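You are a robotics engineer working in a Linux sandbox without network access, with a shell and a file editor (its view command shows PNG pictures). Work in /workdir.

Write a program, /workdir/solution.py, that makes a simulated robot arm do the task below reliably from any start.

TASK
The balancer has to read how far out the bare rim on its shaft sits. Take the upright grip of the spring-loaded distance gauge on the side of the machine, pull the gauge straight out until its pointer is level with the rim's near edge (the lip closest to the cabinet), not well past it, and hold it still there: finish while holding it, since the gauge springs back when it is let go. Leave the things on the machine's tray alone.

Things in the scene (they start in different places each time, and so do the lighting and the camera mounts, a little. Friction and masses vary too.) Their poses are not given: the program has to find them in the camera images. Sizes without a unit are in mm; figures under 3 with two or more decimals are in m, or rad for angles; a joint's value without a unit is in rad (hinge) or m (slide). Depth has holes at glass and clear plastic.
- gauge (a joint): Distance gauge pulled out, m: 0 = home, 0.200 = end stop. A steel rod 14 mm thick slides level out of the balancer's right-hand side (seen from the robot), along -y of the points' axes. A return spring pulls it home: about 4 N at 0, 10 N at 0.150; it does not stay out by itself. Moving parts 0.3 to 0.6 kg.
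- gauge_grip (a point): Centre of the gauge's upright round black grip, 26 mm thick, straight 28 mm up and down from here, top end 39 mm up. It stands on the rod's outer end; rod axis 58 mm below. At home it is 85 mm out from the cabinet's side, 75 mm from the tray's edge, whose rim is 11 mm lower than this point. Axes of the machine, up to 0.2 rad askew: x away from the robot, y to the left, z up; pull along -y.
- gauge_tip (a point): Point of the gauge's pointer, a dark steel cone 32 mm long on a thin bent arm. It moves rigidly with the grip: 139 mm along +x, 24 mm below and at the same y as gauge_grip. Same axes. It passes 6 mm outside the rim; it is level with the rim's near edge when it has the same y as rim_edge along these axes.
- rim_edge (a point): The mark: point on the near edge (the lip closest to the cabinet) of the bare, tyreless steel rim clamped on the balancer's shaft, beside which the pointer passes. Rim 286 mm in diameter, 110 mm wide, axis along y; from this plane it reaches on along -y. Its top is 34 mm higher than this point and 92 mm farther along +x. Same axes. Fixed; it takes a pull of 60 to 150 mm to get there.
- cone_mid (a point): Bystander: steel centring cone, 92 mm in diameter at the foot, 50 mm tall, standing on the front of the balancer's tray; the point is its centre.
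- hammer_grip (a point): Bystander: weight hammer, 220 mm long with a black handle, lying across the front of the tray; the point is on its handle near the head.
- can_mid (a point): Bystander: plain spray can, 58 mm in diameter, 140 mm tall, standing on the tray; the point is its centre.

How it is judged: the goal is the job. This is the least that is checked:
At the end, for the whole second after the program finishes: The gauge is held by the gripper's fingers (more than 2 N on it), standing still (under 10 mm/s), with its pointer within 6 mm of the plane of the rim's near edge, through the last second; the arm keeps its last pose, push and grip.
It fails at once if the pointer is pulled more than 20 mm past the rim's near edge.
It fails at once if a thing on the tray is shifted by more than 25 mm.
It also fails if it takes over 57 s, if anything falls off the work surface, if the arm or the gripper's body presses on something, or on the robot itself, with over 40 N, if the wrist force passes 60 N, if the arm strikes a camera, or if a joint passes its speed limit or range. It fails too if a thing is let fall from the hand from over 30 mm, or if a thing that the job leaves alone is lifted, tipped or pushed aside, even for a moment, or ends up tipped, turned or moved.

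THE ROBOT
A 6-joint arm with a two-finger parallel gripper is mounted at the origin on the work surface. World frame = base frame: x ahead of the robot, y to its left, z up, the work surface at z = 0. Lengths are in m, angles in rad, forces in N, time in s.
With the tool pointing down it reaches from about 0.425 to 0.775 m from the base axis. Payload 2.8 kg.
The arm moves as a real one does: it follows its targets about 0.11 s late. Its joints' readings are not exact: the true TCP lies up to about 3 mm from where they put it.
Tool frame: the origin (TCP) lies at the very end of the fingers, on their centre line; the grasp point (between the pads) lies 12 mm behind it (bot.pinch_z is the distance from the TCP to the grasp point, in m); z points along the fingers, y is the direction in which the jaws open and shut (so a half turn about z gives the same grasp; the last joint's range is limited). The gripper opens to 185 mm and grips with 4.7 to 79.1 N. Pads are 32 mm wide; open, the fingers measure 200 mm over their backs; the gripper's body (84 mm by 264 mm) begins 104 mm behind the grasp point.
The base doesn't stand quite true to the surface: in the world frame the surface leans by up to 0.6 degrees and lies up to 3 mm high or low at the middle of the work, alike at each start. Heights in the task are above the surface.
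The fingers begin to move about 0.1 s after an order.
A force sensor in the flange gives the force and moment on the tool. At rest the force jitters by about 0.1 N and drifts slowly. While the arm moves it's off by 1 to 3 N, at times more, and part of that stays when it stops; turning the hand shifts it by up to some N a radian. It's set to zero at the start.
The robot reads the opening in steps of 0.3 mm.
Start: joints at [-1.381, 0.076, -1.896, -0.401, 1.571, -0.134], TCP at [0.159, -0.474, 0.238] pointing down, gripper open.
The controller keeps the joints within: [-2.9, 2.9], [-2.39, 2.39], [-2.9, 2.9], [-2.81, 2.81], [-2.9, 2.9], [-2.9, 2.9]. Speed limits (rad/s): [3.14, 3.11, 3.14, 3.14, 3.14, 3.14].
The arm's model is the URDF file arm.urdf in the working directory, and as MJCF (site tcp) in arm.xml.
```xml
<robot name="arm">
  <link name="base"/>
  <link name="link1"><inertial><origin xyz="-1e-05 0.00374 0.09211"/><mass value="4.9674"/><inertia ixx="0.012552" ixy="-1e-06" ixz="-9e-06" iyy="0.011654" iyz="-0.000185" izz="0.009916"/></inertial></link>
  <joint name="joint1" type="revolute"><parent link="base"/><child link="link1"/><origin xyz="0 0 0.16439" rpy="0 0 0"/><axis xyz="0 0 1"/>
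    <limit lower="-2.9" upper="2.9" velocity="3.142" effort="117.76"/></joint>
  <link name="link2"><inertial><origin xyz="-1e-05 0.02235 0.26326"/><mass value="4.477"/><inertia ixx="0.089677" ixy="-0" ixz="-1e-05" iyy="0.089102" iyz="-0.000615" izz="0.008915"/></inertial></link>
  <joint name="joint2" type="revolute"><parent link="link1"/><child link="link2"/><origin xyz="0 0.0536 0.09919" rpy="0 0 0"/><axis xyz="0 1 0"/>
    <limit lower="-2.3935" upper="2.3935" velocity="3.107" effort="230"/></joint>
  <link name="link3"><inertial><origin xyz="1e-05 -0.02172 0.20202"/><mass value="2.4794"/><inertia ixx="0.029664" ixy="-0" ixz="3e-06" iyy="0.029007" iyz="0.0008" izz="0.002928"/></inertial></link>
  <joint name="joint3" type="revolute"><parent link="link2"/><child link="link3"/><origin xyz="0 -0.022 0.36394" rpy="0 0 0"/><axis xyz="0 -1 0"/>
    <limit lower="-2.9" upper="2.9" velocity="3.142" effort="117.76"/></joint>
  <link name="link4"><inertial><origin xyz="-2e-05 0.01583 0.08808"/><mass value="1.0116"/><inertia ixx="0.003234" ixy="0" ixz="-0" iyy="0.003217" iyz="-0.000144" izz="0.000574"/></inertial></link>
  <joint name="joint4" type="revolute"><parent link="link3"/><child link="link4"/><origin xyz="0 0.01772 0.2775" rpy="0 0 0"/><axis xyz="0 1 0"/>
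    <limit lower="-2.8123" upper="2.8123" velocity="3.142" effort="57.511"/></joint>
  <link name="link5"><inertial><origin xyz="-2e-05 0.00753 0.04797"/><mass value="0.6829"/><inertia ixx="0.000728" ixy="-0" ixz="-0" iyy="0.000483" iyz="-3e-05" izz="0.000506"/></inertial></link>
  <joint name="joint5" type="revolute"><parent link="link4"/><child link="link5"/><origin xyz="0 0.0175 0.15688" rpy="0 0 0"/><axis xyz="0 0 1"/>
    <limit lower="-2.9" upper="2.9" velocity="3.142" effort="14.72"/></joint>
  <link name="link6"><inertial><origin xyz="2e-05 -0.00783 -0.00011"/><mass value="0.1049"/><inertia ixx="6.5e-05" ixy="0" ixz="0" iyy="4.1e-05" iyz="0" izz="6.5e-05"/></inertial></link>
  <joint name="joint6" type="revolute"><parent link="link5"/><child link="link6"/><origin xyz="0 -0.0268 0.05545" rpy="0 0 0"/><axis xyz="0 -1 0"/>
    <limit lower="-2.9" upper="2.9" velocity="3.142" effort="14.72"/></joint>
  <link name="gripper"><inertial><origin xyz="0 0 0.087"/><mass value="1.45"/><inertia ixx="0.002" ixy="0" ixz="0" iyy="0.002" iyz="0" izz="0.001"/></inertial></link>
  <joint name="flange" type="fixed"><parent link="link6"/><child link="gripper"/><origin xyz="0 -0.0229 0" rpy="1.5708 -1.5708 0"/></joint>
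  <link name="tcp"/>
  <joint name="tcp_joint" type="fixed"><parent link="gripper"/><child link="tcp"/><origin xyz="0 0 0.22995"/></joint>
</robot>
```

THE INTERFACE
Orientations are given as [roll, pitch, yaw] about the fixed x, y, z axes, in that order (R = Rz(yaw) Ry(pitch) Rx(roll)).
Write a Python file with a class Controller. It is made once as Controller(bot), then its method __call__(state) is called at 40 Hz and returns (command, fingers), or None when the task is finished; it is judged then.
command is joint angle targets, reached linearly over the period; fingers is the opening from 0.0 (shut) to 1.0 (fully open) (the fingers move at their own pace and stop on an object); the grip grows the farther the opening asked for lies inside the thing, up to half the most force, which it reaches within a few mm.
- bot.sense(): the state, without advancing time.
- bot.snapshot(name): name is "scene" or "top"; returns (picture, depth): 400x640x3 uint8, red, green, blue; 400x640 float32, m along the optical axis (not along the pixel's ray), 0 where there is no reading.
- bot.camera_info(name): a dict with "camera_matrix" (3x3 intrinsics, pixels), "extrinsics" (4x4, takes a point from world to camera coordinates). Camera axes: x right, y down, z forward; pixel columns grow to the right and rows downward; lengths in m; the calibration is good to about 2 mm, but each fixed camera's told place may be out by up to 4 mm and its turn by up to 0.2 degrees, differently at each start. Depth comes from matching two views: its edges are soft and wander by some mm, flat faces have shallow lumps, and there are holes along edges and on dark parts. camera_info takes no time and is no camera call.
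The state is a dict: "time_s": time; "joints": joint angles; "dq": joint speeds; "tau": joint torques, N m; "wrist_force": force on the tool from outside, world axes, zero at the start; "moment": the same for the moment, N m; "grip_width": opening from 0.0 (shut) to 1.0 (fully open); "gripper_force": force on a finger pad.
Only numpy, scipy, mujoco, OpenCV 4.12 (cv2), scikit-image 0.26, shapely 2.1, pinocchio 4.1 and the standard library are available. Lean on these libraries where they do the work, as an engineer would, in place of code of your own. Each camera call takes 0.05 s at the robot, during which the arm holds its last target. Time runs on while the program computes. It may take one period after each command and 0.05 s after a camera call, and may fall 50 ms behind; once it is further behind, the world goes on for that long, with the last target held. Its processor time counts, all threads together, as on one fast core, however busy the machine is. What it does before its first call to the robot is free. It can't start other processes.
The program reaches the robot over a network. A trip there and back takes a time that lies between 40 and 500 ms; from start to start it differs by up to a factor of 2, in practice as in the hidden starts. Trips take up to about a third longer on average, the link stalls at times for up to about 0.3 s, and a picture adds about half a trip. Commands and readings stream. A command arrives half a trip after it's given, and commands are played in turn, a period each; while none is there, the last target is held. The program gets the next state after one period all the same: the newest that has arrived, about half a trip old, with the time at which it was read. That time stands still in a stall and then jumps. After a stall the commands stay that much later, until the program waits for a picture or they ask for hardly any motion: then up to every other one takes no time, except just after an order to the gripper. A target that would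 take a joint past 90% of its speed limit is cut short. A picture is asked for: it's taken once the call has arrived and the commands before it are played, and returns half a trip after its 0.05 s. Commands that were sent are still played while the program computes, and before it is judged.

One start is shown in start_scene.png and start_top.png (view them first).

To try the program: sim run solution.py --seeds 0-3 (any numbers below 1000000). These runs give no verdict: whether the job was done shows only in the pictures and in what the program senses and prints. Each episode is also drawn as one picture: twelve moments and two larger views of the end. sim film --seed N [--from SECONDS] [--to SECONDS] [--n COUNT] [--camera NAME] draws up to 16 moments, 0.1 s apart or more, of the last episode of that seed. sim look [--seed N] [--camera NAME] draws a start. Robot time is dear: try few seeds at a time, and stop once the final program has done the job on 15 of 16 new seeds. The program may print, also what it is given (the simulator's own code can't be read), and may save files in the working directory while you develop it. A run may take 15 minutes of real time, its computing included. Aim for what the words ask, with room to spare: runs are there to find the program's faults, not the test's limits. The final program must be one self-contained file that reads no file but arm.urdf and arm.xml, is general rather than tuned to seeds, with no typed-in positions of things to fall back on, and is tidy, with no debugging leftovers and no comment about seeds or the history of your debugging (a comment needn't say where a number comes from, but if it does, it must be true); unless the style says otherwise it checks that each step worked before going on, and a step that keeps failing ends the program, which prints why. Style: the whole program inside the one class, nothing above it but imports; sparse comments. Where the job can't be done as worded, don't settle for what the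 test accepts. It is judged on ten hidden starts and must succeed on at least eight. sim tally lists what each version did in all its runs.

```bash
cd /workdir; ls -la; cat arm.xml; sim --help
```

View /workdir/start_scene.png

View /workdir/start_top.png

```text
total 724
drwxr-xr-x  3 agent agent   4096 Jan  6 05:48 .
drwxr-xr-x 23 root  root    4096 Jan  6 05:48 ..
-rw-r--r--  1 agent agent   3038 Jan  1  1970 arm.urdf
-rw-r--r--  1 agent agent   2077 Jan  1  1970 arm.xml
drwxr-xr-x  2 agent agent   4096 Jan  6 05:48 pics
-rw-r--r--  1 agent agent 386967 Jan  1  1970 start_scene.png
-rw-r--r--  1 agent agent 328150 Jan  1  1970 start_top.png
<mujoco model="arm">
  <compiler angle="radian" eulerseq="XYZ"/>
  <worldbody>
    <body name="link1" pos="0 0 0.16439" euler="0 0 0">
      <joint name="joint1" axis="0 0 1" range="-2.9 2.9" armature="2.72"/>
      <inertial pos="-1e-05 0.00374 0.09211" mass="4.9674" fullinertia="0.012552 0.011654 0.009916 -1e-06 -9e-06 -0.000185"/>
      <body name="link2" pos="0 0.0536 0.09919" euler="0 0 0">
        <joint name="joint2" axis="0 1 0" range="-2.3935 2.3935" armature="7.1"/>
        <inertial pos="-1e-05 0.02235 0.26326" mass="4.477" fullinertia="0.089677 0.089102 0.008915 -0 -1e-05 -0.000615"/>
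        <body name="link3" pos="0 -0.022 0.36394" euler="0 0 0">
          <joint name="joint3" axis="0 -1 0" range="-2.9 2.9" armature="2.46"/>
          <inertial pos="1e-05 -0.02172 0.20202" mass="2.4794" fullinertia="0.029664 0.029007 0.002928 -0 3e-06 0.0008"/>
          <body name="link4" pos="0 0.01772 0.2775" euler="0 0 0">
            <joint name="joint4" axis="0 1 0" range="-2.8123 2.8123" armature="0.282"/>
            <inertial pos="-2e-05 0.01583 0.08808" mass="1.0116" fullinertia="0.003234 0.003217 0.000574 0 -0 -0.000144"/>
            <body name="link5" pos="0 0.0175 0.15688" euler="0 0 0">
              <joint name="joint5" axis="0 0 1" range="-2.9 2.9" armature="0.105"/>
              <inertial pos="-2e-05 0.00753 0.04797" mass="0.6829" fullinertia="0.000728 0.000483 0.000506 -0 -0 -3e-05"/>
              <body name="link6" pos="0 -0.0268 0.05545" euler="0 0 0">
                <joint name="joint6" axis="0 -1 0" range="-2.9 2.9" armature="0.0966"/>
                <inertial pos="2e-05 -0.00783 -0.00011" mass="0.1049" fullinertia="6.5e-05 4.1e-05 6.5e-05 0 0 0"/>
                <body name="gripper" pos="0 -0.0229 0" euler="1.5708 -1.5708 0">
                  <inertial pos="0 0 0.087" mass="1.45" diaginertia="0.002 0.002 0.001"/>
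                  <site name="tcp" pos="0 0 0.22995"/>
                </body>
              </body>
            </body>
          </body>
        </body>
      </body>
    </body>
  </worldbody>
</mujoco>usage: sim [-h] {run,look,film,tally} ...

positional arguments:
  {run,look,film,tally}

options:
  -h, --help            show this help message and exit
```

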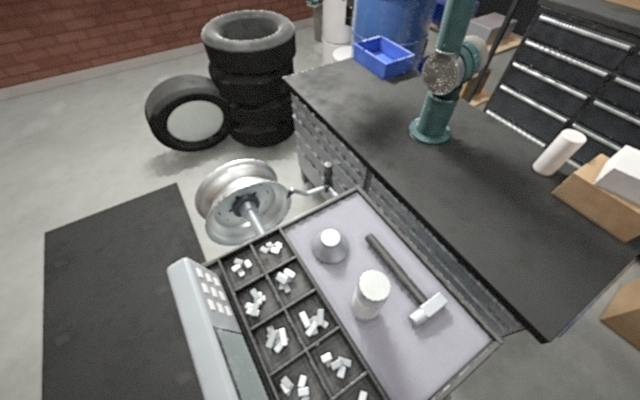

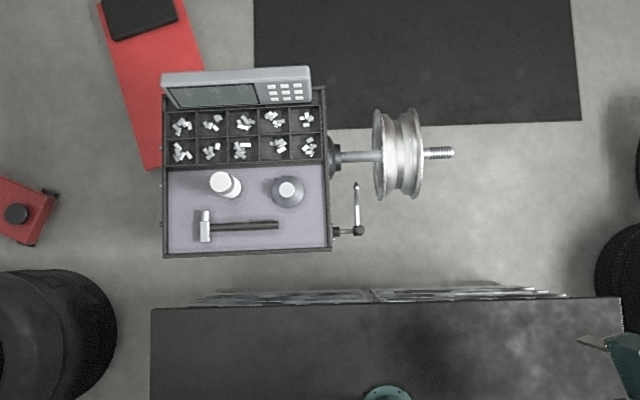

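```bash
cd /workdir; sim run --help; sim look --help; sim film --help; sim tally; ls pics; nproc; python3 -c "import matplotlib; print(matplotlib.__version__)"
cat > cap.py <<'E'
import numpy as np, os, glob
class Controller:
    def __init__(s, bot):
        s.bot=bot
    def __call__(s, st):
        d={}
        for n in ('top','scene'):
            ci=s.bot.camera_info(n)
            d[n+'_K']=np.array(ci['camera_matrix']); d[n+'_E']=np.array(ci['extrinsics'])
            ims=[];ds=[]
            for i in range(4):
                im,dp=s.bot.snapshot(n); ims.append(im); ds.append(dp)
            d[n+'_im']=np.array(ims); d[n+'_d']=np.array(ds)
        os.makedirs('/workdir/data',exist_ok=True)
        k=int(abs(d['top_E'][0,3])*1e7)
        np.savez('/workdir/data/c%d.npz'%k,**d)
        print(k, st, s.bot.sense()['time_s'], s.bot.pinch_z, [a for a in dir(s.bot) if a[0]!='_'])
        return None
E
sim run cap.py --seeds 0-3
```

```text
usage: sim run [-h] [--seeds SEEDS] [--film] program

positional arguments:
  program

options:
  -h, --help     show this help message and exit
  --seeds SEEDS
  --film
usage: sim look [-h] [--seed SEED] [--camera CAMERA]

options:
  -h, --help       show this help message and exit
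  --seed SEED
  --camera CAMERA
usage: sim film [-h] [--seed SEED] [--from START] [--to STOP] [--n N]
                [--camera CAMERA]

options:
  -h, --help       show this help message and exit
  --seed SEED
  --from START
  --to STOP
  --n N
  --camera CAMERA
no runs yet
4
seed 0: ran (4.77 s)
  peaks (forces smoothed over 0.04 s; joint_speed as a share of its limit): {'wrist_N': 0.02, 'joint_speed': 0.0}
  printed:
    1630634 {'time_s': 0.0, 'joints': array([-1.38099837,  0.07674656, -1.89645246, -0.40047284,  1.57080294,
           -0.13400799]), 'dq': array([ 1.65323035e-03, -9.10306119e-04, -3.62912214e-03, -1.87430933e-03,
           -2.92645654e-03, -3.91084807e-05]), 'tau': array([-1.18010472e-01, -2.77000443e+01,  1.80457366e+01, -5.40399269e+00,
           -1.20949795e-02,  3.99270234e-03]), 'wrist_force': array([0., 0., 0.]), 'moment': array([-4.72677921e-05, -6.65072936e-04,  4.02309536e-04]), 'gripper_force': 0.0, 'grip_width': 0.9992956983421823} 3.3417 0.0115 ['Unreachable', 'camera_info', 'pinch_z', 'sense', 'snapshot']
seed 1: ran (3.67 s)
  peaks (forces smoothed over 0.04 s; joint_speed as a share of its limit): {'wrist_N': 0.02, 'joint_speed': 0.0}
  printed:
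    1475232 {'time_s': 0.0, 'joints': array([-1.38099448,  0.07675012, -1.89645788, -0.40047671,  1.57080404,
           -0.13399771]), 'dq': array([-0.00062962,  0.00069894, -0.00314223, -0.00063778,  0.003426  ,
            0.00284132]), 'tau': array([-1.15772329e-01, -2.77135784e+01,  1.80508448e+01, -5.40245994e+00,
           -6.89901124e-04,  9.47554047e-03]), 'wrist_force': array([0., 0., 0.]), 'moment': array([0.00770857, 0.00513875, 0.00290468]), 'gripper_force': 0.0, 'grip_width': 0.9992956983421823} 2.2833 0.0115 ['Unreachable', 'camera_info', 'pinch_z', 'sense', 'snapshot']
seed 2: ran (3.43 s)
  peaks (forces smoothed over 0.04 s; joint_speed as a share of its limit): {'wrist_N': 0.02, 'joint_speed': 0.0}
  printed:
    1982866 {'time_s': 0.0, 'joints': array([-1.38098924,  0.07675025, -1.89645538, -0.4004732 ,  1.57079981,
           -0.13399459]), 'dq': array([-0.00104129, -0.00136215,  0.00177605,  0.00069069,  0.00182642,
           -0.00246649]), 'tau': array([-1.17973395e-01, -2.77226761e+01,  1.80453332e+01, -5.40419844e+00,
           -1.11584696e-02, -7.57025459e-03]), 'wrist_force': array([0., 0., 0.]), 'moment': array([-0.00011834,  0.00111989,  0.0008445 ]), 'gripper_force': 0.0, 'grip_width': 0.9992956983421823} 2.0667 0.0115 ['Unreachable', 'camera_info', 'pinch_z', 'sense', 'snapshot']
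seed 3: ran (4.08 s)
  peaks (forces smoothed over 0.04 s; joint_speed as a share of its limit): {'wrist_N': 0.02, 'joint_speed': 0.0}
  printed:
    1601915 {'time_s': 0.0, 'joints': array([-1.38099302,  0.07674955, -1.89645926, -0.40047365,  1.57080927,
           -0.13399976]), 'dq': array([-1.58494290e-03,  1.76641705e-03,  3.80449493e-05,  1.34782584e-03,
           -8.26018177e-04, -1.69125329e-03]), 'tau': array([-1.26611716e-01, -2.77379612e+01,  1.80430081e+01, -5.39261931e+00,
           -6.28810731e-03, -1.61578757e-03]), 'wrist_force': array([0., 0., 0.]), 'moment': array([-0.00606853,  0.0009505 ,  0.00462619]), 'gripper_force': 0.0, 'grip_width': 0.9992956983421823} 2.6833 0.0115 ['Unreachable', 'camera_info', 'pinch_z', 'sense', 'snapshot']
4 run
Traceback (most recent call last):
  File "<string>", line 1, in <module>
    import matplotlib; print(matplotlib.__version__)
    ^^^^^^^^^^^^^^^^^
ModuleNotFoundError: No module named 'matplotlib'
```

```bash
cd /workdir; cd data; mv c1630634.npz s0.npz; mv c1475232.npz s1.npz; mv c1982866.npz s2.npz; mv c1601915.npz s3.npz; cd ..; ls pics
cat > v.py <<'E'
import numpy as np, cv2
np.set_printoptions(precision=4,suppress=True)
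rows=[]
for s in range(4):
    d=np.load(f'data/s{s}.npz')
    for n in ('top','scene'):
        E=d[n+'_E']; print(n,d[n+'_K'].ravel(), -E[:3,:3].T@E[:3,3], E[2,:3])
    rows.append(np.hstack([d['top_im'][0],d['scene_im'][0]]))
cv2.imwrite('a.png',np.vstack(rows)[...,::-1])
E
python3 v.py
```

View /workdir/a.png

```text
top [420.3446   0.     316.0576   0.     420.3446 197.3664   0.       0.
   1.    ] [0.4592 0.1697 1.2895] [ 0.1366  0.001  -0.9906]
scene [265.409    0.     322.1123   0.     265.409  202.6986   0.       0.
   1.    ] [0.8039 0.4841 0.7037] [-0.2849 -0.4685 -0.8362]
top [420.3446   0.     316.0576   0.     420.3446 197.3664   0.       0.
   1.    ] [0.4612 0.1896 1.273 ] [ 0.1407 -0.0257 -0.9897]
scene [265.409    0.     322.1123   0.     265.409  202.6986   0.       0.
   1.    ] [0.7871 0.5043 0.7059] [-0.2246 -0.494  -0.8399]
top [420.3446   0.     316.0576   0.     420.3446 197.3664   0.       0.
   1.    ] [0.4572 0.1619 1.272 ] [ 0.1335  0.0298 -0.9906]
scene [265.409    0.     322.1123   0.     265.409  202.6986   0.       0.
   1.    ] [0.7771 0.5088 0.7   ] [-0.2365 -0.4999 -0.8332]
top [420.3446   0.     316.0576   0.     420.3446 197.3664   0.       0.
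   1.    ] [0.4867 0.157  1.3045] [ 0.0956  0.009  -0.9954]
scene [265.409    0.     322.1123   0.     265.409  202.6986   0.       0.
   1.    ] [0.7936 0.5089 0.6995] [-0.2514 -0.5277 -0.8114]
```

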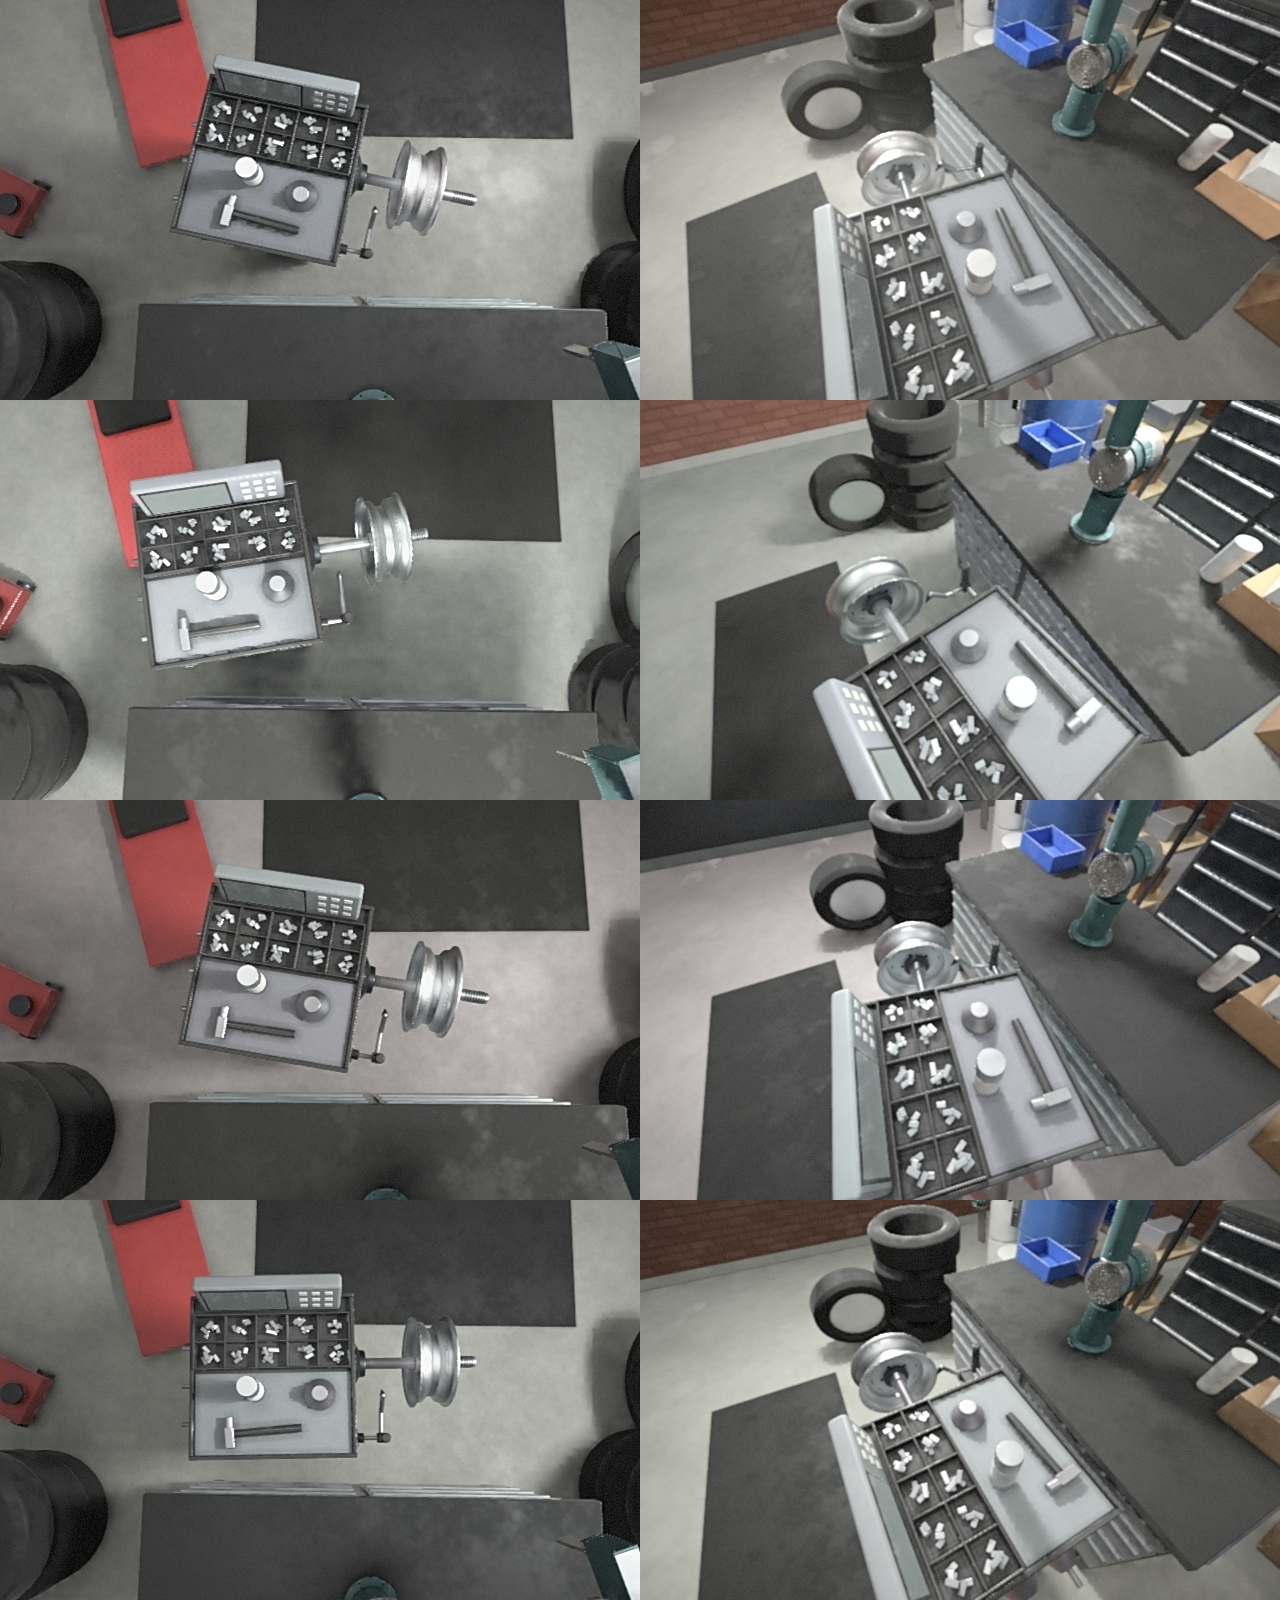

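```bash
cd /workdir; cat > u.py <<'E'
import numpy as np, cv2
np.set_printoptions(precision=4,suppress=True,linewidth=200)
def cloud(dp,K,E):
    v,u=np.mgrid[:400,:640]
    P=np.stack([(u-K[0,2])/K[0,0]*dp,(v-K[1,2])/K[1,1]*dp,dp],-1)
    return (P-E[:3,3])@E[:3,:3]
def col(z,lo,hi,ok):
    c=cv2.applyColorMap(np.clip((z-lo)/(hi-lo)*255,0,255).astype(np.uint8),cv2.COLORMAP_TURBO); c[~ok]=0; return c
E
cat > v.py <<'E'
from u import *
rows=[]
for s,(tx,ty,sx,sy) in zip((0,1),((325,130,200,110),(300,85,180,140))):
    d=np.load(f'data/s{s}.npz')
    for n,x,y in (('top',tx,ty),('scene',sx,sy)):
        dp=d[n+'_d'][0]; P=cloud(dp,d[n+'_K'],d[n+'_E'])
        D=d[n+'_d']; ok=(D>0).all(0); print(n,np.median(D.std(0)[ok]))
        a=d[n+'_im'].mean(0).astype(np.uint8)[...,::-1]; b=col(P[...,2],-.1,.25,dp>0)
        dp=d[n+'_d'][1]; P=cloud(dp,d[n+'_K'],d[n+'_E']);c=col(P[...,2],-.1,.25,dp>0)
        rows.append(np.hstack([cv2.resize(i[y:y+145,x:x+160],None,fx=4,fy=4,interpolation=cv2.INTER_NEAREST) for i in (a,b,c)]))
cv2.imwrite('a.png',np.vstack(rows[:2]));cv2.imwrite('b.png',np.vstack(rows[2:]))
E
python3 v.py
```

View /workdir/a.png

View /workdir/b.png

```text
top 0.0038953128
scene 0.0021474212
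top 0.003910562
scene 0.0021983767
```

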